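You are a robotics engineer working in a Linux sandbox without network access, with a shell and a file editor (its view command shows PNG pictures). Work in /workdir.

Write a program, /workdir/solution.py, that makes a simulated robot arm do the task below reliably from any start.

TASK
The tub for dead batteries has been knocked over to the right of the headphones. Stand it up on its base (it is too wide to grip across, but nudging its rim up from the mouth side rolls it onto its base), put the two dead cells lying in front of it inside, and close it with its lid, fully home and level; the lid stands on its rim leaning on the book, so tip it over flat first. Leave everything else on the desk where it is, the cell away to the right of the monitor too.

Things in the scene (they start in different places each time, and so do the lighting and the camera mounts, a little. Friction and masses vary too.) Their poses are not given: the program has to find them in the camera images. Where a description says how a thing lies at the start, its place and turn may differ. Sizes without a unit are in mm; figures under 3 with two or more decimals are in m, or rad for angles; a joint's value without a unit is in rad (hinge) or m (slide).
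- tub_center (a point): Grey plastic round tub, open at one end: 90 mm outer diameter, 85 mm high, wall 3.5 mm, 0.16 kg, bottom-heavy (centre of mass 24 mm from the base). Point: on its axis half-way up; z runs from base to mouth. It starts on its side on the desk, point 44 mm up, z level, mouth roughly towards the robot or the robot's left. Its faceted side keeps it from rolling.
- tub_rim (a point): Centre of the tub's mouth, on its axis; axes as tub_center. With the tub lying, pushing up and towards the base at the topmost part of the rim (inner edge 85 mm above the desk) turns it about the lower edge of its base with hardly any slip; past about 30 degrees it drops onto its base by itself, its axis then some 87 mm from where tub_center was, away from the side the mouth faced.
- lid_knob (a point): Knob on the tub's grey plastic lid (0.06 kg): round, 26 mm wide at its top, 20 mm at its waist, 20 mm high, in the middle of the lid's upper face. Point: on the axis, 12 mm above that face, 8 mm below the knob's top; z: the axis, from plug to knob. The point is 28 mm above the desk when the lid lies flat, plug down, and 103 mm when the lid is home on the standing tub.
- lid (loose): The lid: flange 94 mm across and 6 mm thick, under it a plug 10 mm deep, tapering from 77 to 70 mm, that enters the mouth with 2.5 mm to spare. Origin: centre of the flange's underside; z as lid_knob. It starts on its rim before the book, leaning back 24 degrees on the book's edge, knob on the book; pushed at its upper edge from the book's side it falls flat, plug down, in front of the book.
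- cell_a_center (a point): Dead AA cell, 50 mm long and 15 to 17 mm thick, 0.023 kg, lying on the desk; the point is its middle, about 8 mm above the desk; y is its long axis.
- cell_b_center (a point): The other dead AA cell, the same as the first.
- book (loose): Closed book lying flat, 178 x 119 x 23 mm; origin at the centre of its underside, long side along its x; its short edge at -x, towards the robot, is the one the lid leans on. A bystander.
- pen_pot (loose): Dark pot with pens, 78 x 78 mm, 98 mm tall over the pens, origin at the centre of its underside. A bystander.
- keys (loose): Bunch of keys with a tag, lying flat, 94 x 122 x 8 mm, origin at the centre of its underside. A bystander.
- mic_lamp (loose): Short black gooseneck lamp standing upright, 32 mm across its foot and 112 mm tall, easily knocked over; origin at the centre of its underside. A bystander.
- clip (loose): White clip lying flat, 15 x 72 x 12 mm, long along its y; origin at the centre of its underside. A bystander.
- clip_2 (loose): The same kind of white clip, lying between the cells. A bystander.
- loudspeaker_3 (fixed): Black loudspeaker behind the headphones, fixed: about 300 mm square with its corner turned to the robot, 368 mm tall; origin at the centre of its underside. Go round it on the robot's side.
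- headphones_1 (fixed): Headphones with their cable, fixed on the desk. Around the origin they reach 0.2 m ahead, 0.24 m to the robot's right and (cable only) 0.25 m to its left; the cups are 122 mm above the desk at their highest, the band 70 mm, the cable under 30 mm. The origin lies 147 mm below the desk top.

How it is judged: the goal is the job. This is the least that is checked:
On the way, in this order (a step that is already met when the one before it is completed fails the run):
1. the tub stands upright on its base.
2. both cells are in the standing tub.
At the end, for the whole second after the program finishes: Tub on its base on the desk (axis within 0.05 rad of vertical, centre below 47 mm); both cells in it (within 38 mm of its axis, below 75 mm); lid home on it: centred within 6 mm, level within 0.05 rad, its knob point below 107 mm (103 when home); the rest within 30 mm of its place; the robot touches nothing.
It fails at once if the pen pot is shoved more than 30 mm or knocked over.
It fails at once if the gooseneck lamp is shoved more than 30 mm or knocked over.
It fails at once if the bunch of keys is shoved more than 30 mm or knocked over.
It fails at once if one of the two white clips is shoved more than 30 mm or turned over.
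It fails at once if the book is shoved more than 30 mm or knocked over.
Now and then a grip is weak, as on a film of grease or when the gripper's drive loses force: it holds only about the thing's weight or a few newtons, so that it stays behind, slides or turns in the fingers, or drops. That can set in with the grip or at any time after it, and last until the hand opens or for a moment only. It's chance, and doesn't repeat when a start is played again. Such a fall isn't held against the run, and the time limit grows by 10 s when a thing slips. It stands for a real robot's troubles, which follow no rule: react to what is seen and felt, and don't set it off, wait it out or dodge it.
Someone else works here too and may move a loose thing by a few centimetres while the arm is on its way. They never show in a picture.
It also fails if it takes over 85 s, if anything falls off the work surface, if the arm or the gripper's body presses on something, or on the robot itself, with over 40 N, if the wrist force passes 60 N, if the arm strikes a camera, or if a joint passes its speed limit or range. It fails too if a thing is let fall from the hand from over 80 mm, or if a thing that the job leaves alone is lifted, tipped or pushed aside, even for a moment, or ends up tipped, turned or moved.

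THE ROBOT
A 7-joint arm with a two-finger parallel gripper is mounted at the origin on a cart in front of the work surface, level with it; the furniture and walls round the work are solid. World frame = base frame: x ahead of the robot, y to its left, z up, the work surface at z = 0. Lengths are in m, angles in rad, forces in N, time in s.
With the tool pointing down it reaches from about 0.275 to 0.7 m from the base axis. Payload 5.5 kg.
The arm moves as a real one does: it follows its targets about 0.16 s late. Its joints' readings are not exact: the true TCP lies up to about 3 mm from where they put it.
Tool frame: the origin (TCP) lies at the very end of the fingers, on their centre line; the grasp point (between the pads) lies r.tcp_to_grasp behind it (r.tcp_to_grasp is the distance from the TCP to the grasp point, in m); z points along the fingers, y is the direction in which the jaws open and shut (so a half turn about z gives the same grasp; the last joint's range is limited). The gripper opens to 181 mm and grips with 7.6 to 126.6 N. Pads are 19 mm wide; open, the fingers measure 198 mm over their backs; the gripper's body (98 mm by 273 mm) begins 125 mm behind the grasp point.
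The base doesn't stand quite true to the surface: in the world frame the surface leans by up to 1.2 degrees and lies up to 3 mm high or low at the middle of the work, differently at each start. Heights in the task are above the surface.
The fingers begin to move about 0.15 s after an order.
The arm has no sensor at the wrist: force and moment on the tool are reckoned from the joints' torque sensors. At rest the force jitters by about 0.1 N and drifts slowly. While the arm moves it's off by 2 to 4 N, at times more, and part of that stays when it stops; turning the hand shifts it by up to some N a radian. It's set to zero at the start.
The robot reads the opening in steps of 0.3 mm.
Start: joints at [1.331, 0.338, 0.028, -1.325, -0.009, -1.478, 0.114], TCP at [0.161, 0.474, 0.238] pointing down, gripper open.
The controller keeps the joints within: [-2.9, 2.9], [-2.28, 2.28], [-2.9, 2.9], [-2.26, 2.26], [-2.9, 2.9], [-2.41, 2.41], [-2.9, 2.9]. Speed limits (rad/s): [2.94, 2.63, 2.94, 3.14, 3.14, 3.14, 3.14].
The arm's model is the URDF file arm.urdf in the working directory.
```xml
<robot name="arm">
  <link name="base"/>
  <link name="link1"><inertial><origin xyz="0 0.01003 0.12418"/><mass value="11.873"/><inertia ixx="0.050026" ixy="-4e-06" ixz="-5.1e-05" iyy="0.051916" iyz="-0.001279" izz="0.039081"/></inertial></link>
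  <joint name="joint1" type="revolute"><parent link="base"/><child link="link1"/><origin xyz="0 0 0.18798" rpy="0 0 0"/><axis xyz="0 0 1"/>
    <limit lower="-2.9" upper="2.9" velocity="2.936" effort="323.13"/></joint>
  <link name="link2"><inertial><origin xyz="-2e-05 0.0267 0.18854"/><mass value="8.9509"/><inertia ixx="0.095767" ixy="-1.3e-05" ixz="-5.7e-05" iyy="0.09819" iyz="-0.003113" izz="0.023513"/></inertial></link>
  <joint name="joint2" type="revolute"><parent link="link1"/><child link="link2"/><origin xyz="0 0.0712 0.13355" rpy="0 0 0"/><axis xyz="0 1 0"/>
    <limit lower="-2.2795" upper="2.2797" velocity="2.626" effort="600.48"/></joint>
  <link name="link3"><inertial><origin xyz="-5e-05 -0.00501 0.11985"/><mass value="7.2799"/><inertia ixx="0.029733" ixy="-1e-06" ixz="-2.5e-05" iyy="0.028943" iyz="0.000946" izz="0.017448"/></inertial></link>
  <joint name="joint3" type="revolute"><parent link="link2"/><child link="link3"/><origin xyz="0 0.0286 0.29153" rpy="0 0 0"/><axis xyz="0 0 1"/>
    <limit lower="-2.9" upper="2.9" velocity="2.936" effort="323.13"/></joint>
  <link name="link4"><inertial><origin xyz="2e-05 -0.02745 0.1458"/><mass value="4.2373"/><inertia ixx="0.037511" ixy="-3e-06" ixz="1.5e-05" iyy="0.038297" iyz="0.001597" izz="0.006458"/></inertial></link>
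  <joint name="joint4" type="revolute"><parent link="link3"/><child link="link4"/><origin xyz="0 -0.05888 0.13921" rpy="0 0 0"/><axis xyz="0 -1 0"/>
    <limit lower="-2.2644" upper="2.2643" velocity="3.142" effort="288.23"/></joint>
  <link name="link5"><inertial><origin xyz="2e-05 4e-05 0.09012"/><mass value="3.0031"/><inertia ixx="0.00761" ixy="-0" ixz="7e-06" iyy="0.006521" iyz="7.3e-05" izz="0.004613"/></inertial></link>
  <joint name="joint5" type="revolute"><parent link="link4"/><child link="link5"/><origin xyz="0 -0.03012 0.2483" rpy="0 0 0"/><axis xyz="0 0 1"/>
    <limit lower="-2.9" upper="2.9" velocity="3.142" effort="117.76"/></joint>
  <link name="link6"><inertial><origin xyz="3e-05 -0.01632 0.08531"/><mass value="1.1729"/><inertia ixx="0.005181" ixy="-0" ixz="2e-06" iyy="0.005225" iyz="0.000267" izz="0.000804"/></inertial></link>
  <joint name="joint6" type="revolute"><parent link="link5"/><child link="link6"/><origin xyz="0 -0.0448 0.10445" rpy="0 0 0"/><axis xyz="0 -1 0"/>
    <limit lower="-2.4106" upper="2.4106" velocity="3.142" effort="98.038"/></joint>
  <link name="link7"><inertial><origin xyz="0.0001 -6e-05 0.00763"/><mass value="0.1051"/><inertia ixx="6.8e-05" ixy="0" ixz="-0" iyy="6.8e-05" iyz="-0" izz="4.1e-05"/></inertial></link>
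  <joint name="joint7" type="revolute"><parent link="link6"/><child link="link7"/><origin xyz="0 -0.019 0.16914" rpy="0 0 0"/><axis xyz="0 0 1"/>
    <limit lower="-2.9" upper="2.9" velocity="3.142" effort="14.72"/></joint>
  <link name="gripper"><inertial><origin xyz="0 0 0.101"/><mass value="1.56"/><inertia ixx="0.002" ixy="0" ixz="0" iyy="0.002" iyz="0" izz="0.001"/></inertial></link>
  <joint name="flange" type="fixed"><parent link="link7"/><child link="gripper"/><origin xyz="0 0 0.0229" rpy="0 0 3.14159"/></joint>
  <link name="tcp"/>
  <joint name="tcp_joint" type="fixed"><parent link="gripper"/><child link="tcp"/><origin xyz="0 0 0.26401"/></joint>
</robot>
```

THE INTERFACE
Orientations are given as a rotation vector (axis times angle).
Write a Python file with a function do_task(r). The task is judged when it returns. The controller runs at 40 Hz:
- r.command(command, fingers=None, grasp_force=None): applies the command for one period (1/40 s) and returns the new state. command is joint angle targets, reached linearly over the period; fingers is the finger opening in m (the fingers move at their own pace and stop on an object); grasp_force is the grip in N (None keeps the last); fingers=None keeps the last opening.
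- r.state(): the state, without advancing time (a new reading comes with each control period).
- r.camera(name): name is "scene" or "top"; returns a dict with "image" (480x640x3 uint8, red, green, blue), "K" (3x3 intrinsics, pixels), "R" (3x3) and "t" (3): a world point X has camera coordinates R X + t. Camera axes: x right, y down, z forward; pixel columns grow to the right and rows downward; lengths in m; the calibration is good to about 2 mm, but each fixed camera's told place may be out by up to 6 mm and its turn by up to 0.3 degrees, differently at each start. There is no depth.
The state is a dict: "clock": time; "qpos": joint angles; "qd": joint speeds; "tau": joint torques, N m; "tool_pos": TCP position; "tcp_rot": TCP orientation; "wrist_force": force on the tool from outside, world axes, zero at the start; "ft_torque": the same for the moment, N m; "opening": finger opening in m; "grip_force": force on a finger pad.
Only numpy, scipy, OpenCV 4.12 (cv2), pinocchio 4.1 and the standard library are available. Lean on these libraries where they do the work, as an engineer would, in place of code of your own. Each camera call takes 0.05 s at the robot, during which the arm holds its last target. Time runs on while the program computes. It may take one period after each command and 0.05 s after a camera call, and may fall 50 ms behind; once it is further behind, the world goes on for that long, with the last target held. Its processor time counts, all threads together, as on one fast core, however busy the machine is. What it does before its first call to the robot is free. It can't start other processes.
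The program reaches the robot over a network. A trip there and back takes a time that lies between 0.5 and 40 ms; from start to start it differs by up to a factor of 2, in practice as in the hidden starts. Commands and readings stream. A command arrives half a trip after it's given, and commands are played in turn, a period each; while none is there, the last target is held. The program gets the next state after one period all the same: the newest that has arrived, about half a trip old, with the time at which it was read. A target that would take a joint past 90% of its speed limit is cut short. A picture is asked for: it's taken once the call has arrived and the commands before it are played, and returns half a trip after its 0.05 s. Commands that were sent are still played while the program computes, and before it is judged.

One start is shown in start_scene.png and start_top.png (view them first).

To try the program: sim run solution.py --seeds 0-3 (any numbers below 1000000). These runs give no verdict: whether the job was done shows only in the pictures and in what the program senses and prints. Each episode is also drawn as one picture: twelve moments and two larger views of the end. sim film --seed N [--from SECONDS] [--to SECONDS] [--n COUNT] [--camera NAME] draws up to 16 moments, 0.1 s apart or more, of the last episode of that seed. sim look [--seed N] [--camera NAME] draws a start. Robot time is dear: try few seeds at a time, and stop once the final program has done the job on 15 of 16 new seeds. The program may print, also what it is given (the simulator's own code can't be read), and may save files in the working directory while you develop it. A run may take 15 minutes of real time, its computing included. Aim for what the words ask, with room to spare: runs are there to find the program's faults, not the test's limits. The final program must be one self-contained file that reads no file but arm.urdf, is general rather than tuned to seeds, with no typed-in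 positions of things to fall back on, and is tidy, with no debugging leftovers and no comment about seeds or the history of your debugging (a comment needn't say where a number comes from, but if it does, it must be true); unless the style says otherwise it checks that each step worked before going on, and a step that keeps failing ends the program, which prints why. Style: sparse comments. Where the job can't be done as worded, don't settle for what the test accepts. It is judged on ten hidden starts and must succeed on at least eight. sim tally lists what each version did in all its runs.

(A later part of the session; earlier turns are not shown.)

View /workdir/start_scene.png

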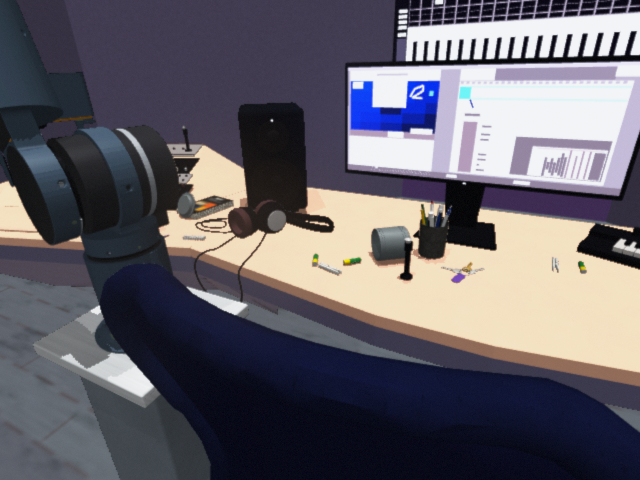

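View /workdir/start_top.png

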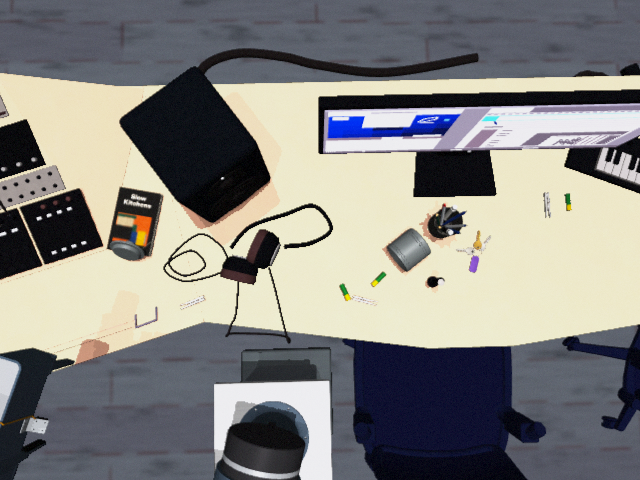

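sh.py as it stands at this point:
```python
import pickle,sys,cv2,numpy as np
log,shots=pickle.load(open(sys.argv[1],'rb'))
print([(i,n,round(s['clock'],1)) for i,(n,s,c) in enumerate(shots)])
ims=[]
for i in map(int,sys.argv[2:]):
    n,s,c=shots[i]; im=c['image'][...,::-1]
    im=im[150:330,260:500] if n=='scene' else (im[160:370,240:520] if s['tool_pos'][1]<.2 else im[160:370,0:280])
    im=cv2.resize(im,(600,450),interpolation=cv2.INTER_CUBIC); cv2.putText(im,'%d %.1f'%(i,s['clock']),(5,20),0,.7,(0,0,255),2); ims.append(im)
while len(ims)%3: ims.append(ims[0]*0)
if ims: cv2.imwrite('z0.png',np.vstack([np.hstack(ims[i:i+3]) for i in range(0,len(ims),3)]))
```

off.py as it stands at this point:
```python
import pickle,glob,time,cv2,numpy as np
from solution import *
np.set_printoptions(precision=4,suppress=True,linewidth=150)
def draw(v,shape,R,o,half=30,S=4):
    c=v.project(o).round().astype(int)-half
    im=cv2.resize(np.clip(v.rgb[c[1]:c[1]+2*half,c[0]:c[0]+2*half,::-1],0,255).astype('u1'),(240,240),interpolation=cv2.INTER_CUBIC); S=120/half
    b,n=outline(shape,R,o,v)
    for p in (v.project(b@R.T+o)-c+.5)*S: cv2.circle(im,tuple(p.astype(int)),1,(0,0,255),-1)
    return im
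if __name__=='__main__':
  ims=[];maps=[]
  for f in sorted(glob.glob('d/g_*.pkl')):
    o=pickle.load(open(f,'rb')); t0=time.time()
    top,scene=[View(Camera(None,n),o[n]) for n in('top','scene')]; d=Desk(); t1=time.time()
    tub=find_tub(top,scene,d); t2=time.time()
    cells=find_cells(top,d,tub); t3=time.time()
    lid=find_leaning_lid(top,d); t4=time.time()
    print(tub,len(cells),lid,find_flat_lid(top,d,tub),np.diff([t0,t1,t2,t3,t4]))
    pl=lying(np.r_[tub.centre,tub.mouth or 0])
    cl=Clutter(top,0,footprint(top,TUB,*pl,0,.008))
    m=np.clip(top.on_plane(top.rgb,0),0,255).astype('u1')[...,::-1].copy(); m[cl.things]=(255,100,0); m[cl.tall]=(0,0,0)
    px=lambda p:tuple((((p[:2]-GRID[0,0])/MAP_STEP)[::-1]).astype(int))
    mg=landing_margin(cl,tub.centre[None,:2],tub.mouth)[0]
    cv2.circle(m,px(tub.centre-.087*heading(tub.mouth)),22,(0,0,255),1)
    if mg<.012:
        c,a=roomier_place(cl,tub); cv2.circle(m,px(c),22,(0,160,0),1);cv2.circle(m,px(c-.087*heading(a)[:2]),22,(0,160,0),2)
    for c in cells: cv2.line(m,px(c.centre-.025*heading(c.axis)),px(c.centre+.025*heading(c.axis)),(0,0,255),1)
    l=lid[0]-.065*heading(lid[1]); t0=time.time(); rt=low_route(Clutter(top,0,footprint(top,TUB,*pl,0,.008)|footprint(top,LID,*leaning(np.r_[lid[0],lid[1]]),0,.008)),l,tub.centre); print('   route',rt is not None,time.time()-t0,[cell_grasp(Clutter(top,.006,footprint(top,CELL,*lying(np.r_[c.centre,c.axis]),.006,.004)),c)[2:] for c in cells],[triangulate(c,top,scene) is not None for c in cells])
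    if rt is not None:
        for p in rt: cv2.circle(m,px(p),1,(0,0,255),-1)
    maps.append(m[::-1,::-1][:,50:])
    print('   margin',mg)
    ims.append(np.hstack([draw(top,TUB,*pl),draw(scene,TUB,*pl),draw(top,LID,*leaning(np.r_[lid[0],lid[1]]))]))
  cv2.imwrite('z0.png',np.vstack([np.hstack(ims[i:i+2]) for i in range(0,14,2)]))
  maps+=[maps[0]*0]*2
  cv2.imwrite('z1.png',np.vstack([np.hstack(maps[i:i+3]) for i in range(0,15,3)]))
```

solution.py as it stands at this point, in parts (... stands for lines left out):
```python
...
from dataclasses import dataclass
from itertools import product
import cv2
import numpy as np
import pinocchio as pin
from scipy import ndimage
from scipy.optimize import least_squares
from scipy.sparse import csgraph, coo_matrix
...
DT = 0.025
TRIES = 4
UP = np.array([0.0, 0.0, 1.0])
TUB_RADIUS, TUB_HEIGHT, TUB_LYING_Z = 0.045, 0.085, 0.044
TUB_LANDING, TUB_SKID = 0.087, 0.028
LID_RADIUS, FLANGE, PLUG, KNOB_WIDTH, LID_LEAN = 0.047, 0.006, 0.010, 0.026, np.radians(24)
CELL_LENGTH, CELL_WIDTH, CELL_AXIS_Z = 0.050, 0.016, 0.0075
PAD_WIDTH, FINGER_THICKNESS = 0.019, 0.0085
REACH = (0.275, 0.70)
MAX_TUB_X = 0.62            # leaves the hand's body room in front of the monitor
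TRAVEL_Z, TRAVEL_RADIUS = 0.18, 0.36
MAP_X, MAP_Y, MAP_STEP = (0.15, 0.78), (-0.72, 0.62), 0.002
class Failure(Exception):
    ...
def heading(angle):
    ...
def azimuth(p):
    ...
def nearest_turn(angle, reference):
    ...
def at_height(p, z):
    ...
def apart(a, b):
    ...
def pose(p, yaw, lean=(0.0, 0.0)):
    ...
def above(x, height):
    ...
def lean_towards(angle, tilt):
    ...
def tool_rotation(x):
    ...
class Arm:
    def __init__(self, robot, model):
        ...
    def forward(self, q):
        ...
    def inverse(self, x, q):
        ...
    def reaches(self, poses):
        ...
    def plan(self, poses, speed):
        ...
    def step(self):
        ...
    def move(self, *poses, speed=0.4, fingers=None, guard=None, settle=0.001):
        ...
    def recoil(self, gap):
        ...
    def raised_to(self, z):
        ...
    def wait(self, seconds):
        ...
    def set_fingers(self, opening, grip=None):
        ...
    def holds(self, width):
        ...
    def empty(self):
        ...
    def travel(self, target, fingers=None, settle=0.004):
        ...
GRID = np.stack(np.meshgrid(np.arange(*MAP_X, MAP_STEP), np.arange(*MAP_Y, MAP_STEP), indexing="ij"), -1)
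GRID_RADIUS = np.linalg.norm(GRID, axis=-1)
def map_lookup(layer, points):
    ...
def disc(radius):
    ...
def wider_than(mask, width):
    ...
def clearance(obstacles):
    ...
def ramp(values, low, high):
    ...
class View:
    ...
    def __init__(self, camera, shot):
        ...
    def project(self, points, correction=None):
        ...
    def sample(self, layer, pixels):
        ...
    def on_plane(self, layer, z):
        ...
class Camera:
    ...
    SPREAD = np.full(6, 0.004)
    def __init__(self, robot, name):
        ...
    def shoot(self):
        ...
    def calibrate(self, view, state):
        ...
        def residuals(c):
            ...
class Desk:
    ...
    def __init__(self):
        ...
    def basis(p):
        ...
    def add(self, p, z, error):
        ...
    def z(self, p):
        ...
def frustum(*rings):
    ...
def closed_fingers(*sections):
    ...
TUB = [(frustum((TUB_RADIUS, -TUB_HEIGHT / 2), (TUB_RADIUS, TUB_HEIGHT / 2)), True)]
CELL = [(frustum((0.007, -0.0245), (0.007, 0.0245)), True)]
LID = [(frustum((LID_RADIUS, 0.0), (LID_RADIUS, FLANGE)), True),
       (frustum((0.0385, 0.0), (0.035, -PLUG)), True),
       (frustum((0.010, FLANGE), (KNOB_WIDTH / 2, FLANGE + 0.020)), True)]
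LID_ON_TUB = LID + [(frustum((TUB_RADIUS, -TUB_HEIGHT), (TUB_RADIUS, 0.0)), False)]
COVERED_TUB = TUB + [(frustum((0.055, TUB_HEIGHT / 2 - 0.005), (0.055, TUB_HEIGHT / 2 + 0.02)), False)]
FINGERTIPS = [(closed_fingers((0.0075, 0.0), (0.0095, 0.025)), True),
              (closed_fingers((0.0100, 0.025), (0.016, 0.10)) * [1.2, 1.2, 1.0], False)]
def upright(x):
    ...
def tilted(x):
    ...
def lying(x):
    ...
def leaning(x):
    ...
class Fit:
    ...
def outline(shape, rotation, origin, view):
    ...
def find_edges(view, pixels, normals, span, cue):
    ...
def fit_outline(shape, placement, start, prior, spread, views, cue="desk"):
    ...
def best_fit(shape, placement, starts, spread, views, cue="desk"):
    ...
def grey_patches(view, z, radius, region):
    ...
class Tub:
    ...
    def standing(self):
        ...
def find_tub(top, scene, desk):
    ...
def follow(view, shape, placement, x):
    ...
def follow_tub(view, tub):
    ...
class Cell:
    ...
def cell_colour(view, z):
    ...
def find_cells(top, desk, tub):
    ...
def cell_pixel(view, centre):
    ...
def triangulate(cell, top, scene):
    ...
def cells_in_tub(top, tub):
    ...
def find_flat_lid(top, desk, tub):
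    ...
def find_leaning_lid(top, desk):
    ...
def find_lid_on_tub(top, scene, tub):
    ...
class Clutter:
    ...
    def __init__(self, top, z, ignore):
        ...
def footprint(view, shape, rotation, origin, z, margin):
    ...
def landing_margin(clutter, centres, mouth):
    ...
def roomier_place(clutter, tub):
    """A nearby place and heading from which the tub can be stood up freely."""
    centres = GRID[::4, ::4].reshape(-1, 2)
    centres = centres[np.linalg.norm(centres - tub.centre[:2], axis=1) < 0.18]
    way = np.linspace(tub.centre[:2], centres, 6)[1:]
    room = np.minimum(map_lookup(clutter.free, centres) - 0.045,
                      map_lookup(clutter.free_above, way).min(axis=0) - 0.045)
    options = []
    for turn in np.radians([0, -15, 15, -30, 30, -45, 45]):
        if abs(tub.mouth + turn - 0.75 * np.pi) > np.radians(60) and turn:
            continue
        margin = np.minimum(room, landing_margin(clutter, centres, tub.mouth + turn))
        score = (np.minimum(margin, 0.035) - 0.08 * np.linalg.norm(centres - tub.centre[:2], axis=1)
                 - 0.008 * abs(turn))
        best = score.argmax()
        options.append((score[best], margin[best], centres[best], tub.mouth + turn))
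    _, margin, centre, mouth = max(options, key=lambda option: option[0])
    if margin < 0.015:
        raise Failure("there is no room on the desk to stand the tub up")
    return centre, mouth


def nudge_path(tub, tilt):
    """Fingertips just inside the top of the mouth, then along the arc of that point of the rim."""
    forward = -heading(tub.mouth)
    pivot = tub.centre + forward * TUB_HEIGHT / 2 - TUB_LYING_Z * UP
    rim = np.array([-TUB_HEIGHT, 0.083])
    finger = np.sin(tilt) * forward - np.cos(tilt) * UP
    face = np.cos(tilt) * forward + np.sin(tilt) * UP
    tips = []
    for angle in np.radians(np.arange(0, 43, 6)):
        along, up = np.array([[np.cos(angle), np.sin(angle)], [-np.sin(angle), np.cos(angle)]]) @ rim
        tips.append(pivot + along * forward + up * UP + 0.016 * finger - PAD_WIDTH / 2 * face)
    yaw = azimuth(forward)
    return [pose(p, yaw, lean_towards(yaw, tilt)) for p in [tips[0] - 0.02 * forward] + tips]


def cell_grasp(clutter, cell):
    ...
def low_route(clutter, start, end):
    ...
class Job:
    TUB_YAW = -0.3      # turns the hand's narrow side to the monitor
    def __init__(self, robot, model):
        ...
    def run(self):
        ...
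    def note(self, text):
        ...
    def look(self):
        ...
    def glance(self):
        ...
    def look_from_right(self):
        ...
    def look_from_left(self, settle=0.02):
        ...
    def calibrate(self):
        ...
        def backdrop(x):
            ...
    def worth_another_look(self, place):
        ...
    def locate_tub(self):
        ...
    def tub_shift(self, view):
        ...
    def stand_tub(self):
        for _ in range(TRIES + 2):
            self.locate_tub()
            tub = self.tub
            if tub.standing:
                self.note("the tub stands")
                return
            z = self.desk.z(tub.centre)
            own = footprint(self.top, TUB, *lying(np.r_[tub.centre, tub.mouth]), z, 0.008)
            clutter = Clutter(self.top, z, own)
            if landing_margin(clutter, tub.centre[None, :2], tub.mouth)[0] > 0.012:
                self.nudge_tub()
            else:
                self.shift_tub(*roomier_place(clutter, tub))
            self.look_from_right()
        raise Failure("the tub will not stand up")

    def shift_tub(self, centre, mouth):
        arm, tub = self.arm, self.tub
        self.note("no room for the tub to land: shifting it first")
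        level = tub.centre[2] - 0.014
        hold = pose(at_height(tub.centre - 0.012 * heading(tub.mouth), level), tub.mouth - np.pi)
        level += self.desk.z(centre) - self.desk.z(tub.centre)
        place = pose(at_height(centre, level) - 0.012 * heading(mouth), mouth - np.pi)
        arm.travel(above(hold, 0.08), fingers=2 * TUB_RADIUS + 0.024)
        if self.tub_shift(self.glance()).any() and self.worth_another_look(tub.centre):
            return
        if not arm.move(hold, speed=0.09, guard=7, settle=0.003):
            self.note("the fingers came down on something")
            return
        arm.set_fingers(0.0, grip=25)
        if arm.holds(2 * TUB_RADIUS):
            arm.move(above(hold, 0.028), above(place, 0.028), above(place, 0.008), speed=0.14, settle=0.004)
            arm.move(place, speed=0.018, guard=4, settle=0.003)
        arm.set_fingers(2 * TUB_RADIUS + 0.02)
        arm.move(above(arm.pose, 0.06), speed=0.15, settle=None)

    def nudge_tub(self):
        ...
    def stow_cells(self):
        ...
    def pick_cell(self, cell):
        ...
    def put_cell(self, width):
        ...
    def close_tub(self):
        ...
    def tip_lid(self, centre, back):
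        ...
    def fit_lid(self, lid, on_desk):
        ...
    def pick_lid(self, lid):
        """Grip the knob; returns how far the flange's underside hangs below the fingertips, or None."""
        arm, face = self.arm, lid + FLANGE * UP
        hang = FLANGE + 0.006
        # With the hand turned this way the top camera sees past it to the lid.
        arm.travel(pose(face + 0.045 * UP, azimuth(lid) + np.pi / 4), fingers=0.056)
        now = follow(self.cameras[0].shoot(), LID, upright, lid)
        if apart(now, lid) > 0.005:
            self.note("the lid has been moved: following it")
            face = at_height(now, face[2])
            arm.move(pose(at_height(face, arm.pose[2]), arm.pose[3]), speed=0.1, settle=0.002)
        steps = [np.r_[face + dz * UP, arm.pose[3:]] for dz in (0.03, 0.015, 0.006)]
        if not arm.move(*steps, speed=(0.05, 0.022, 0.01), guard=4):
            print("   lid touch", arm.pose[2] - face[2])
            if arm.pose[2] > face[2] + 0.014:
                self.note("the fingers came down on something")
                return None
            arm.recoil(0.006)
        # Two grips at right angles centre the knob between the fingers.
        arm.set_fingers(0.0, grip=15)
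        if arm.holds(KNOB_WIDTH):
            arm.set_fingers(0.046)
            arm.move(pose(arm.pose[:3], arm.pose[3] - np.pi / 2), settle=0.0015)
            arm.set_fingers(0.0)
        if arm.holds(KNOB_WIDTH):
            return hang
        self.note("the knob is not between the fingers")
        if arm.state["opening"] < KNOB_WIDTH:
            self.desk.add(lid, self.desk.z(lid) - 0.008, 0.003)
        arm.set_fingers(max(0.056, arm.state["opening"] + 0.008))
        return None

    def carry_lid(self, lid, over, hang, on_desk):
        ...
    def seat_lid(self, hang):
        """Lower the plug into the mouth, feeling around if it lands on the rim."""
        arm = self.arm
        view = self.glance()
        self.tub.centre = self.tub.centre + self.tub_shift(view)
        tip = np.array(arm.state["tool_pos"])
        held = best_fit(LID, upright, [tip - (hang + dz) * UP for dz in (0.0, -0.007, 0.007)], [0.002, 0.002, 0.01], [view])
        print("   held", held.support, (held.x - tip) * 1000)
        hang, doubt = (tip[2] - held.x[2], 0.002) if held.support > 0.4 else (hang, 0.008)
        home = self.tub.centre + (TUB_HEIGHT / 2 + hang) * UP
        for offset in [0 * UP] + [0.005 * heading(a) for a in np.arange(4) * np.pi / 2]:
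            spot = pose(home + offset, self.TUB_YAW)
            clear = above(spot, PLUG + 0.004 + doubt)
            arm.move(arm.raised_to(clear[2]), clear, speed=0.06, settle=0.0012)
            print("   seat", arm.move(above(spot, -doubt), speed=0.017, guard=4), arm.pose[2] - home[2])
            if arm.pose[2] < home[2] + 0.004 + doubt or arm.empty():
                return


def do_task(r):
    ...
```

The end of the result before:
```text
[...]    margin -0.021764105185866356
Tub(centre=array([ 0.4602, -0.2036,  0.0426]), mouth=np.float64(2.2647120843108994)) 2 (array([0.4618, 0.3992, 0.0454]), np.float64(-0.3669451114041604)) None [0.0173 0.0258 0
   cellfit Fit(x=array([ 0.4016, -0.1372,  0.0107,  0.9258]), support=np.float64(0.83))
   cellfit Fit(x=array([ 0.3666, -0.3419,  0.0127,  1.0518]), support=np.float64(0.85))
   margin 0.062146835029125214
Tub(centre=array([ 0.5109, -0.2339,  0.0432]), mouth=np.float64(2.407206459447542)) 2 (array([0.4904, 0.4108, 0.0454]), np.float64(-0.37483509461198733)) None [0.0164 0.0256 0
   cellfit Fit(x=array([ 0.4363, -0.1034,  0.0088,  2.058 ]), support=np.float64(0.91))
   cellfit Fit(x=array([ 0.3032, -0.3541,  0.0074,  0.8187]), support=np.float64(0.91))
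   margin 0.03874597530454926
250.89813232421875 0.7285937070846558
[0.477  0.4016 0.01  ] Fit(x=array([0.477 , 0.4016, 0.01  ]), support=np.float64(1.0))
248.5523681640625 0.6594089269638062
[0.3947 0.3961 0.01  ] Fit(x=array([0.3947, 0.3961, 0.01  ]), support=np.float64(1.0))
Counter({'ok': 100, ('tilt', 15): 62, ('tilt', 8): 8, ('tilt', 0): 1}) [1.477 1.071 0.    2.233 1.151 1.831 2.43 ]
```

```bash
cd /workdir; python3 - <<'E'
s=open('solution.py').read()
def rep(a,b,n=1):
    global s
    assert s.count(a)==n,(a,s.count(a)); s=s.replace(a,b)
rep('''    room = np.minimum(map_lookup(clutter.free, centres) - 0.045,
                      map_lookup(clutter.free_above, way).min(axis=0) - 0.045)
''','''    room = np.minimum.reduce([map_lookup(clutter.free, centres) - 0.05,
                              map_lookup(clutter.free_above, centres) - 0.062,
                              map_lookup(clutter.free_above, way).min(axis=0) - 0.045])
''')
rep('''def nudge_path(''','''def tub_grasp(clutter, tub):
    """How far from the centre towards the mouth the fingers can pass on either side of the lying tub."""
    def room(along):
        side = (TUB_RADIUS + 0.02) * heading(tub.mouth + np.pi / 2)
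        return map_lookup(clutter.free_above, tub.centre + along * heading(tub.mouth) + [side, -side]).min()

    along = max((-0.012, 0.0, -0.025, 0.012, 0.025), key=lambda along: min(room(along), 0.025))
    if room(along) < 0.012:
        raise Failure("there is no room for the fingers beside the tub")
    return along


def nudge_path(''')
rep("self.shift_tub(*roomier_place(clutter, tub))","self.shift_tub(clutter)")
rep('''    def shift_tub(self, centre, mouth):
        arm, tub = self.arm, self.tub
        self.note("no room for the tub to land: shifting it first")
''','''    def shift_tub(self, clutter):
        arm, tub = self.arm, self.tub
        self.note("no room for the tub to land: shifting it first")
        centre, mouth = roomier_place(clutter, tub)
        along = tub_grasp(clutter, tub)
''')
rep("tub.centre - 0.012 * heading(tub.mouth)","tub.centre + along * heading(tub.mouth)"); rep("level) - 0.012 * heading(mouth)","level) + along * heading(mouth)")
open('solution.py','w').write(s)
E
sed -i 's/c,a=roomier_place(cl,tub);/c,a=roomier_place(cl,tub); print("   shift",c-tub.centre[:2],a-tub.mouth,tub_grasp(cl,tub));/' off.py; python3 off.py | grep -E "shift|Error|Fail"; cat solution.py wrap.txt > dev.py; sim run dev.py --seeds 3-6
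```

```text
   shift [-0.0036 -0.0018] -0.2617993877991496 -0.012
   shift [0.0313 0.1206] 0.0 -0.012
   shift [-0.0931  0.0101] 0.0 -0.012
   shift [0.0003 0.1058] 0.0 -0.012
   shift [-0.037   0.0305] 0.0 -0.012
   shift [-0.0226  0.0844] 0.0 -0.012
   shift [-0.0232  0.1092] 0.0 -0.012
   shift [-0.0279  0.0542] 0.0 -0.012
seed 3: ran (55.0 s, 0.66 s of it while the program computed)
  peaks (forces smoothed over 0.04 s; joint_speed as a share of its limit): {'wrist_N': 29.14, 'joint_speed': 0.61}; upsets: ['tub was moved 25 mm at 3.8 s']
  printed:
       cal top True [ 0.2  3.3 -0.4  2.1 -0.   1. ]
       cal top False [ 0.2  3.3 -0.4  2.1 -0.   1. ]
       cal scene True [-0.  -1.1 -0.1 -1.1  0.   0.1]
       cal top True [-1.1  3.8  3.8  2.3  0.9  0.7]
       desk [ 0.4473 -0.3292] -7.4 was 0.0
       follow 0.81 [-11.8  20.4  -0.    8.1]
       follow 1.0 [ 0.1  0.1 -0.  -4.1]
       shift [-0.01193657  0.02029344  0.        ]
      8.4 s  something has been moved: looking again
       desk [ 0.4343 -0.3078] -7.5 was -6.4
       follow 1.0 [-0.1  0.3 -0.  -6.9]
       follow 1.0 [ 0.1  0.4 -0.  -3.8]
       shift [-0.00014674 -0.00012156  0.        ]
       desk [ 0.5254 -0.3719] -5.9 was -7.4
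     14.7 s  the tub stands
       inside 0.0
       cellfit Fit(x=array([ 4.30000270e-01, -9.91569152e-02,  2.11581618e-03,  2.16048883e+00]), support=np.float64(0.99))
       desk [ 0.43   -0.0992] -5.4 was -4.7
       cellfit Fit(x=array([ 3.74676291e-01, -2.33169107e-01,  2.83250047e-04,  1.33919028e+00]), support=np.float64(0.93))
       desk [ 0.3747 -0.2332] -7.2 was -6.4
       grasp [0. 0. 0.] 0.016 0.04
       cellpx [293.78383355 245.80402386] [293.86040057 245.93355158]
       follow 0.97 [ 0.8  0.1 -0. ]
       follow 0.97 [ 1.   0.1 -0. ]
       shift [-1.68134214e-04 -3.72188626e-05  0.00000000e+00]
       grasp [0. 0. 0.] 0.016 0.04
       cellpx [323.56173137 265.25935425] [323.27479483 265.22654466]
       follow 0.97 [ 1.   0.2 -0. ]
       follow 0.97 [ 1.   0.1 -0. ]
       shift [1.71530845e-05 5.33879811e-05 0.00000000e+00]
       desk [ 0.5254 -0.3719] -6.0 was -6.8
       inside 1.4849999999999999
     33.3 s  both cells are in the tub
     33.3 s  tipping the lid over
       desk [ 0.5254 -0.3719] -5.9 was -6.5
       follow 0.76 [ 0.1  1.4 -0. ]
       route True
       follow 0.85 [ 1.2  0.3 -0. ]
       follow 0.97 [ 1.   0.1 -0. ]
       shift [0.00018334 0.00019916 0.        ]
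       held 0.6029411764705882 [  0.07457107   0.73958522 -11.91395033]
       seat False 0.0015187492338566283
       follow 0.95 [ 4.4  1.2 -0. ]
       lid fit Fit(x=array([ 0.52765365, -0.37027438,  0.07883275,  0.00708663, -0.0298739 ]), support=np.float64(1.0)) [ 0.52983451 -0.3706622   0.07905757]
       proud 0.0012182173064335306
     53.4 s  the lid is home
    d/r_22398357.pkl
seed 4: ran (58.13 s, 0.6 s of it while the program computed)
  peaks (forces smoothed over 0.04 s; joint_speed as a share of its limit): {'wrist_N': 24.21, 'joint_speed': 0.6}
  printed:
       cal top True [-0.2  1.1 -0.3  0.7  0.2  0.3]
       cal top True [-3.4  1.9  9.9 -1.   3.7  5.9]
       cal scene True [-0.1 -1.  -0.1 -1.1  0.   0.2]
       desk [ 0.5282 -0.3773] 0.7 was 0.0
      4.9 s  no room for the tub to land: shifting it first
       follow 0.83 [ 0.4 -0.2 -0.  -3. ]
       follow 0.89 [ 0.3 -0.2 -0.   4.9]
       shift [ 1.04226539e-04 -2.13353848e-05  0.00000000e+00]
       desk [ 0.528  -0.2704] 0.4 was 0.5
       follow 1.0 [ 0.3  0.2 -0.  10.3]
       follow 1.0 [ 0.2  0.  -0.  11.9]
       shift [0.00011298 0.00010328 0.        ]
       desk [ 0.5405 -0.374 ] -0.2 was 0.6
     18.1 s  the tub stands
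       inside 0.0
       cellfit Fit(x=array([ 0.42516677, -0.09646166,  0.00911345,  0.96552281]), support=np.float64(0.85))
       desk [ 0.4252 -0.0965] 1.6 was 0.2
       cellfit Fit(x=array([ 0.39184417, -0.28144922,  0.011386  ,  1.97952086]), support=np.float64(1.0))
       desk [ 0.3918 -0.2814] 3.9 was 0.9
       grasp [0. 0. 0.] 0.016 0.04
       cellpx [284.50651364 241.74260218] [284.50460249 241.9323078 ]
       follow 0.89 [ 2.1  0.7 -0. ]
       follow 0.91 [ 2.3  0.6 -0. ]
       shift [-0.00019475  0.00010644  0.        ]
       grasp [0. 0. 0.] 0.016 0.04
       cellpx [337.71247912 262.91009621] [337.74993097 263.07288188]
       follow 0.89 [ 2.1  0.7 -0. ]
       follow 0.91 [ 2.3  0.6 -0. ]
       shift [-2.04221896e-04  9.32097071e-05  0.00000000e+00]
       desk [ 0.5405 -0.374 ] -0.2 was 0.9
       inside 1.6449999999999998
     36.4 s  both cells are in the tub
     36.4 s  tipping the lid over
       desk [ 0.5405 -0.374 ] -0.2 was 0.6
       follow 0.84 [ 0.2  0.5 -0. ]
       route True
       follow 0.74 [ 4.4  1.4 -0. ]
       follow 0.89 [ 2.4  0.6 -0. ]
       shift [0.00194347 0.00080236 0.        ]
       held 0.5625 [ -0.09496323   0.78711611 -13.86587254]
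       seat False 0.0017965620988699138
       follow 0.85 [ 4.6  1.4 -0. ]
       lid fit Fit(x=array([ 0.54198979, -0.37208018,  0.0843766 , -0.00639745, -0.00793171]), support=np.float64(1.0)) [ 0.5450617  -0.37268478  0.08479577]
       proud 5.977180004427689e-05
     56.5 s  the lid is home
    d/r_22398098.pkl
seed 5: ran (58.21 s, 0.59 s of it while the program computed)
  peaks (forces smoothed over 0.04 s; joint_speed as a share of its limit): {'wrist_N': 26.16, 'joint_speed': 0.61}
  printed:
       cal top True [ 1.4  1.8  0.4  1.1 -1.   0.7]
       cal top True [-1.2  2.5  8.4 -0.7  1.7  5.8]
       cal scene True [ 0.2 -0.4 -0.  -0.4 -0.2  0. ]
       desk [ 0.6005 -0.2635] -5.5 was 0.0
      5.1 s  no room for the tub to land: shifting it first
       follow 0.92 [ -0.2   0.1  -0.  -68.5]
       follow 0.95 [  0.2  -0.1  -0.  -70.9]
       shift [-0.00038827  0.00018137  0.        ]
       desk [ 0.5113 -0.2462] -4.9 was -4.4
       follow 0.9 [  0.4   0.3  -0.  -45.8]
       follow 0.9 [  0.4   0.3  -0.  -45.6]
       shift [6.89387387e-05 4.33489800e-05 0.00000000e+00]
       desk [ 0.5846 -0.3097] -6.4 was -5.2
     18.4 s  the tub stands
       inside 0.0
       cellfit Fit(x=array([ 0.42611867, -0.10031256,  0.00662102, -2.88750278]), support=np.float64(0.94))
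       desk [ 0.4261 -0.1003] -0.9 was -3.5
       cellfit Fit(x=array([ 0.38529026, -0.31644962,  0.00381994,  1.61523036]), support=np.float64(0.95))
       desk [ 0.3853 -0.3164] -3.7 was -4.1
       grasp [0. 0. 0.] 0.016 0.04
       cellpx [290.61869727 252.42010402] [290.51852166 252.57046088]
       follow 1.0 [ 3.1  0.7 -0. ]
       follow 0.98 [ 4.  1. -0.]
       shift [-0.00087647 -0.00029602  0.        ]
       grasp [0. 0. 0.] 0.016 0.04
       cellpx [353.06373913 275.94638687] [353.11863772 276.01571538]
       follow 1.0 [ 3.1  0.7 -0. ]
       follow 0.98 [ 4.  1. -0.]
       shift [-0.00087483 -0.00030382  0.        ]
       desk [ 0.5846 -0.3098] -6.3 was -5.5
       inside 1.6949999999999998
     36.4 s  both cells are in the tub
     36.4 s  tipping the lid over
       desk [ 0.5846 -0.3097] -6.4 was -5.7
       follow 0.79 [ 0.   0.2 -0. ]
       route True
       follow 0.89 [ 4.2  1.1 -0. ]
       follow 1.0 [ 4.2  1.1 -0. ]
       shift [8.04942146e-05 1.52654941e-05 0.00000000e+00]
       held 0.47761194029850745 [ 0.12994015  0.66356742 -8.49284569]
       seat False 0.0019026360731717873
       follow 1.0 [ 6.6  3.1 -0. ]
       lid fit Fit(x=array([ 0.58570754, -0.30742066,  0.07765164,  0.01187204, -0.00941766]), support=np.float64(1.0)) [ 0.59121144 -0.30666411  0.07857743]
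       proud -0.00021356862248442948
     56.6 s  the lid is home
    d/r_22404336.pkl
seed 6: ran (58.58 s, 0.61 s of it while the program computed)
  peaks (forces smoothed over 0.04 s; joint_speed as a share of its limit): {'wrist_N': 36.59, 'joint_speed': 0.6}
  printed:
       cal top True [ 0.2  2.4 -0.2  1.5 -0.1  0.7]
       cal top True [-1.   2.7  3.5  1.3  1.   1.4]
       cal scene True [ 2.3 -0.9 -0.3 -0.9 -2.3 -0.2]
       desk [ 0.4628 -0.3718] 0.4 was 0.0
      4.9 s  no room for the tub to land: shifting it first
       follow 0.84 [  0.1   0.3  -0.  -20.5]
       follow 0.9 [ -0.1   0.4  -0.  -33.9]
       shift [ 0.00017879 -0.0001192   0.        ]
       desk [ 0.4314 -0.3333] 1.2 was 0.3
       follow 1.0 [ -0.1   0.4  -0.  -23.8]
       follow 0.99 [ -0.1   0.4  -0.  -25.4]
       shift [ 2.98508867e-05 -2.89753316e-05  0.00000000e+00]
       desk [ 0.5074 -0.413 ] -0.8 was 0.7
     17.8 s  the tub stands
       inside 0.0
       cellfit Fit(x=array([ 0.41828957, -0.09691884,  0.01122215,  1.55094477]), support=np.float64(0.92))
       desk [ 0.4183 -0.0969] 3.7 was 0.6
       cellfit Fit(x=array([ 0.30907631, -0.36031826,  0.01177229,  1.7858325 ]), support=np.float64(0.93))
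       desk [ 0.3091 -0.3603] 4.3 was 1.4
       grasp [0. 0. 0.] 0.016 0.04
       cellpx [286.7412019  251.59116467] [286.74601156 251.7133971 ]
       follow 0.9 [ 1.8  0.7 -0. ]
       follow 0.9 [ 1.7  0.6 -0. ]
       shift [8.88157739e-05 5.62955258e-05 0.00000000e+00]
       grasp [0. 0. 0.] 0.016 0.04
       cellpx [356.80168037 293.49176699] [356.7747305  293.58113752]
       follow 0.9 [ 1.7  0.6 -0. ]
       follow 0.9 [ 1.7  0.6 -0. ]
       shift [3.92151980e-05 3.65715603e-05 0.00000000e+00]
       desk [ 0.5074 -0.413 ] -0.8 was 0.3
       inside 1.4899999999999998
     36.6 s  both cells are in the tub
     36.6 s  tipping the lid over
       desk [ 0.5075 -0.413 ] -0.8 was -0.0
       follow 0.81 [ 0. -0. -0.]
       route True
       follow 0.7 [ 3.3  1.1 -0. ]
       follow 0.9 [ 1.5  0.6 -0. ]
       shift [0.00179428 0.00053462 0.        ]
       held 0.5806451612903226 [  0.05068828   0.91574032 -13.89495309]
       seat False 0.0009445682452513121
       follow 0.92 [ 4.5  1.6 -0. ]
       lid fit Fit(x=array([ 5.10532757e-01, -4.11303195e-01,  8.32322356e-02,  1.14142343e-02,
            3.46799616e-04]), support=np.float64(0.958904109589041)) [ 0.51193305 -0.41144114  0.08418077]
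       proud -0.00041182199781433565
     57.0 s  the lid is home
    d/r_22402132.pkl
seed 3 drawn, picture: /workdir/pics/film_25_3.png
seed 4 drawn, picture: /workdir/pics/film_25_4.png
seed 5 drawn, picture: /workdir/pics/film_25_5.png
seed 6 drawn, picture: /workdir/pics/film_25_6.png
4 run
```

View /workdir/pics/film_25_6.png

```bash
cd /workdir; cat > pk.py <<'E'
import pickle,sys,numpy as np
np.set_printoptions(precision=1,suppress=True)
for f in sys.argv[1:]:
    log,shots=pickle.load(open(f,'rb')); F=np.array([s['wrist_force'] for _,_,s in log]); last=-9; print(f)
    for i in range(20,len(F)):
        d=F[i]-np.median(F[i-20:i],0)
        if np.linalg.norm(d)>9.5 and log[i][2]['clock']-last>1:
            last=log[i][2]['clock']; print('  %.1f'%last,log[i][2]['tool_pos']*1000,np.linalg.norm(F[i:i+30]-np.median(F[i-20:i],0),axis=1).max().round(),d,round(log[i][2]['opening']*1000))
E
python3 pk.py d/r_22398357.pkl d/r_22398098.pkl d/r_22404336.pkl d/r_22402132.pkl; python3 sh.py d/r_22398357.pkl 2 3 4; sim tally
```

View /workdir/z0.png

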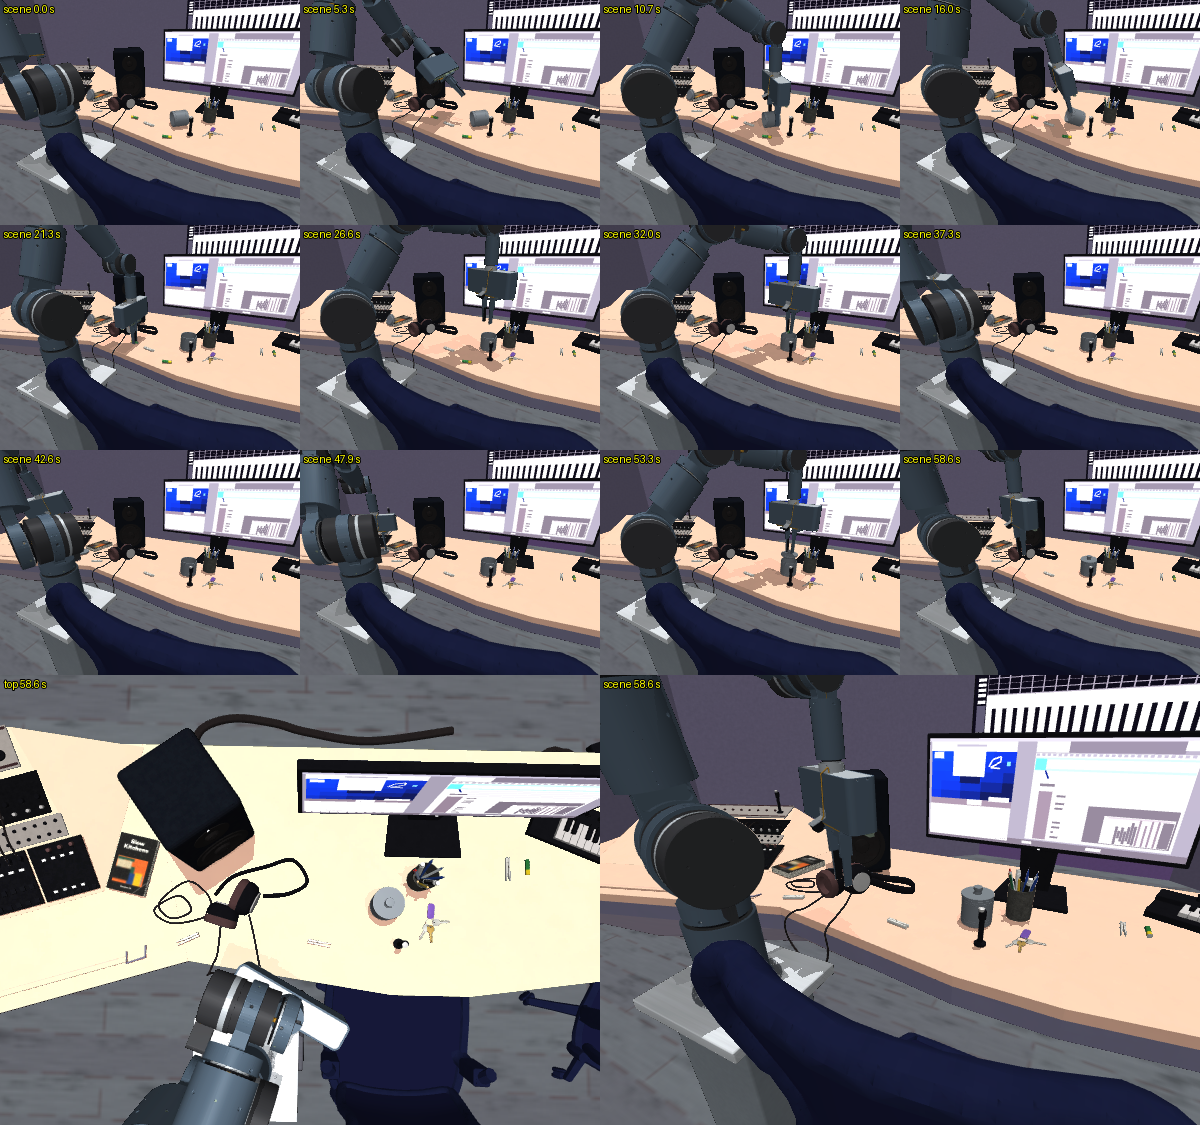

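```text
d/r_22398357.pkl
  29.8 [ 525.4 -371.5   21.6] 13.0 [-1.3  1.  11.6] 16
  51.2 [ 525.2 -372.1   92.5] 30.0 [-1.9  2.3 22.9] 25
d/r_22398098.pkl
  54.3 [ 540.4 -374.3  100.3] 25.0 [-1.   4.  22.8] 25
d/r_22404336.pkl
  54.4 [ 584.5 -309.9   89. ] 28.0 [-1.6  3.6 19.6] 25
d/r_22402132.pkl
  10.2 [ 437.4 -345.5   33.4] 40.0 [-4.4  6.9 24.9] 88
  54.7 [ 507.7 -412.7   99. ] 28.0 [-0.1  3.1 19.2] 25
[(0, 'top', 2.0), (1, 'scene', 2.0), (2, 'top', 5.0), (3, 'scene', 5.1), (4, 'top', 6.2), (5, 'scene', 8.4), (6, 'top', 9.5), (7, 'scene', 9.6), (8, 'scene', 10.7), (9, 'top', 14.8), (10, 'scene', 14.8), (11, 'scene', 16.2), (12, 'scene', 19.9), (13, 'scene', 24.4), (14, 'scene', 28.2), (15, 'top', 33.3), (16, 'scene', 33.4), (17, 'top', 38.1), (18, 'scene', 38.2), (19, 'top', 40.7), (20, 'scene', 49.5), (21, 'top', 53.5), (22, 'scene', 53.5)]
version 1, grab.py: 2 runs, on seeds 0-1; peak wrist force 0 N, highest fall 0 mm, largest shift of a thing to be left alone 0 mm
version 2, grab.py: 12 runs, on seeds 2-13; peak wrist force 0 N, highest fall 0 mm, largest shift of a thing to be left alone 0 mm
version 3, probe.py: 1 runs, on seeds 4; peak wrist force 5 N, highest fall 0 mm, largest shift of a thing to be left alone 0 mm
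version 4, dev.py: 1 runs, on seeds 0; peak wrist force 4 N, highest fall 7 mm, largest shift of a thing to be left alone 0 mm
version 5, dev.py: 1 runs, on seeds 4; peak wrist force 0 N, highest fall 0 mm, largest shift of a thing to be left alone 0 mm
version 6, dev.py: 1 runs, on seeds 4; peak wrist force 66 N, highest fall 6 mm, largest shift of a thing to be left alone 0 mm
version 7, dev.py: 1 runs, on seeds 0; peak wrist force 40 N, highest fall 13 mm, largest shift of a thing to be left alone 0 mm
version 8, dev.py: 2 runs, on seeds 1-2; peak wrist force 24 N, highest fall 13 mm, largest shift of a thing to be left alone 0 mm
version 9, dev.py: 4 runs, on seeds 3-6; peak wrist force 37 N, highest fall 14 mm, largest shift of a thing to be left alone 0 mm
The program as it stands hasn't run.
```

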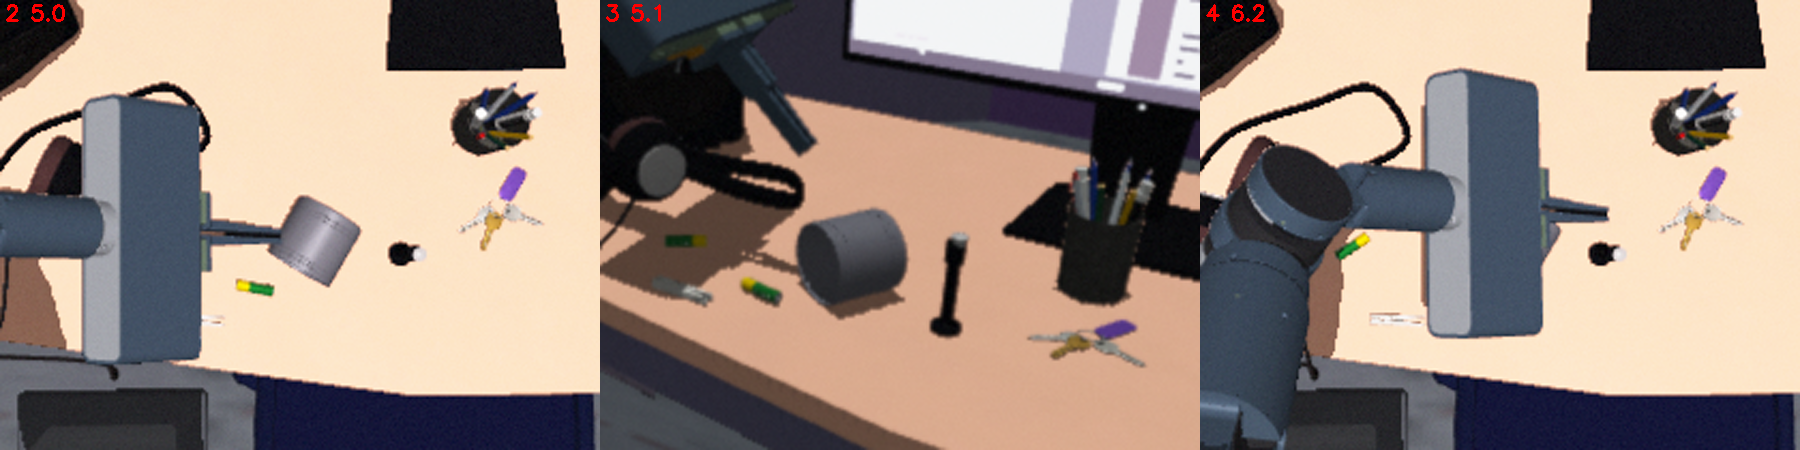

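```bash
cd /workdir; python3 - <<'E'
s=open('solution.py').read()
def rep(a,b,n=1):
    global s
    assert s.count(a)==n,(a,s.count(a)); s=s.replace(a,b)
rep("arm.set_fingers(0.0, grip=25)","arm.set_fingers(0.0, grip=14)")
rep('''above(place, 0.008), speed=0.14, settle=0.004)
            arm.move(place, speed=0.018, guard=4, settle=0.003)''','''above(place, 0.009), speed=0.14, settle=0.003)
            arm.move(above(place, 0.003), speed=0.012, guard=3, settle=0.002)''')
rep("arm.set_fingers(0.0, grip=15)","arm.set_fingers(0.0, grip=12)")
rep('''            print("   seat", arm.move(above(spot, -doubt), speed=0.017, guard=4), arm.pose[2] - home[2])
''','''            arm.move(above(spot, 0.004), above(spot, -doubt), speed=(0.018, 0.008), guard=3.5)
            print("   seat", arm.pose[2] - home[2])
''')
open('solution.py','w').write(s)
E
cat > inj1.txt <<'E'

_step=Arm.step; _inj={'cell':None,'lid':None}
def step(self):
    o=self.state['opening']; p=self.state['tool_pos']; t=self.state['clock']
    if _inj['cell'] is None and self.fingers==0 and .013<o<.019 and self.state['grip_force']>5 and p[2]>.025: _inj['cell']=t; print('INJ cell',t)
    if _inj['lid'] is None and self.fingers==0 and .02<o<.03 and self.state['grip_force']>5 and p[1]<.08: _inj['lid']=t; print('INJ lid',t)
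    f=self.fingers
    if any(v is not None and t-v<.2 for v in _inj.values()): self.fingers=.045
    _step(self); self.fingers=f
Arm.step=step
E
cat > inj2.txt <<'E'

_seat=Job.seat_lid; _n=[0]
def seat(self,hang):
    _n[0]+=1
    if _n[0]==1:
        print('INJ askew'); a=self.arm; a.move(above(a.pose,-.018)+np.r_[.008,.009,0,0,0,0],speed=.03,guard=4)
    else:
        print('INJ bias'); ts=self.tub_shift; self.tub_shift=lambda v: ts(v)+np.array([0,-.009,0])*(_n[0]==2); _seat(self,hang); self.tub_shift=ts
Job.seat_lid=seat
E
cat solution.py inj1.txt wrap.txt > dev.py; cat solution.py inj2.txt wrap.txt > dev2.py; (sim run dev.py --seeds 7-8; sim run dev2.py --seeds 9) | grep -vE "^ +(desk|cal|cellfit|shift|cellpx|follow)"
```

```text
seed 7: ran (78.58 s, 1.01 s of it while the program computed)
  peaks (forces smoothed over 0.04 s; joint_speed as a share of its limit): {'wrist_N': 25.85, 'joint_speed': 0.6}
  printed:
      5.0 s  no room for the tub to land: shifting it first
     18.2 s  the tub stands
       inside 0.0
       grasp [0. 0. 0.] 0.016 0.04
    INJ cell 22.45
     24.1 s  the cell slipped from the fingers
       inside 0.0
       grasp [0. 0. 0.] 0.016 0.04
       grasp [0. 0. 0.] 0.016 0.04
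       inside 1.5999999999999999
     44.0 s  both cells are in the tub
     44.0 s  tipping the lid over
     57.0 s  the lid slipped from the fingers
       route True
    INJ lid 68.6083
     70.5 s  the lid slipped from the fingers
       lid touch 0.022245615837474933
     75.5 s  the fingers came down on something
       lid fit Fit(x=array([ 0.55756857, -0.35817205,  0.06707834,  0.0176179 , -0.14069053]), support=np.float64(0.9142857142857143)) [ 0.56176065 -0.35840727  0.0801432 ]
    Stopped: the lid is not on the tub, against the book or plug down on the desk.
    d/r_22534158.pkl
seed 8: ran (60.67 s, 0.71 s of it while the program computed)
  peaks (forces smoothed over 0.04 s; joint_speed as a share of its limit): {'wrist_N': 4.74, 'joint_speed': 0.6}; upsets: ['tub was moved 16 mm at 4.1 s']
  printed:
      7.8 s  something has been moved: looking again
     14.2 s  the tub stands
       inside 0.0
       grasp [0. 0. 0.] 0.016 0.04
    INJ cell 18.6417
     20.2 s  the cell slipped from the fingers
       inside 0.0
       grasp [0. 0. 0.] 0.016 0.04
       grasp [0. 0. 0.] 0.016 0.04
       inside 1.54
     40.5 s  both cells are in the tub
     40.5 s  tipping the lid over
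       route True
    INJ lid 54.925
     56.8 s  the lid slipped from the fingers
       lid fit Fit(x=array([ 0.58246164, -0.34464227,  0.07008092, -0.00662701, -0.12612497]), support=np.float64(0.859375)) [ 0.58994724 -0.34515105  0.08217512]
    Stopped: the lid is not on the tub, against the book or plug down on the desk.
    d/r_22530381.pkl
seed 7 drawn, picture: /workdir/pics/film_27_7.png
seed 8 drawn, picture: /workdir/pics/film_27_8.png
2 run
seed 9: ran (77.29 s, 0.82 s of it while the program computed)
  peaks (forces smoothed over 0.04 s; joint_speed as a share of its limit): {'wrist_N': 18.59, 'joint_speed': 0.6}; upsets: ['tub was moved 22 mm at 3.9 s']
  printed:
      6.6 s  something has been moved: looking again
     13.0 s  the tub stands
       inside 0.0
       grasp [0. 0. 0.] 0.016 0.04
     18.0 s  the cell slipped from the fingers
       inside 0.0
       grasp [0. 0. 0.] 0.016 0.04
       grasp [0. 0. 0.] 0.016 0.04
       inside 1.015
     37.5 s  both cells are in the tub
     37.5 s  tipping the lid over
       route True
    INJ askew
       lid fit Fit(x=array([ 0.55151842, -0.36253905,  0.09437199,  0.21216495, -0.0545234 ]), support=np.float64(0.7536231884057971)) [ 0.55402114 -0.36613988  0.08236291]
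       proud 0.02230484464446563
     57.1 s  the lid is on the tub but not home
       route False
    INJ bias
       held 0.15625 [  0.20013932  -0.37612515 -16.47949825]
       seat 0.016199721474750434
       seat 0.015422745437983096
       seat 0.014674331644467742
       seat 0.017296742662833695
       seat 0.011935463858612244
       lid fit Fit(x=array([ 0.55641801, -0.37486616,  0.08147363, -0.00220592, -0.0035899 ]), support=np.float64(1.0)) [ 0.558412   -0.37180483  0.08236253]
       proud -0.0006908696655434318
     75.7 s  the lid is home
    d/r_22635844.pkl
seed 9 drawn, picture: /workdir/pics/film_28_9.png
1 run
```

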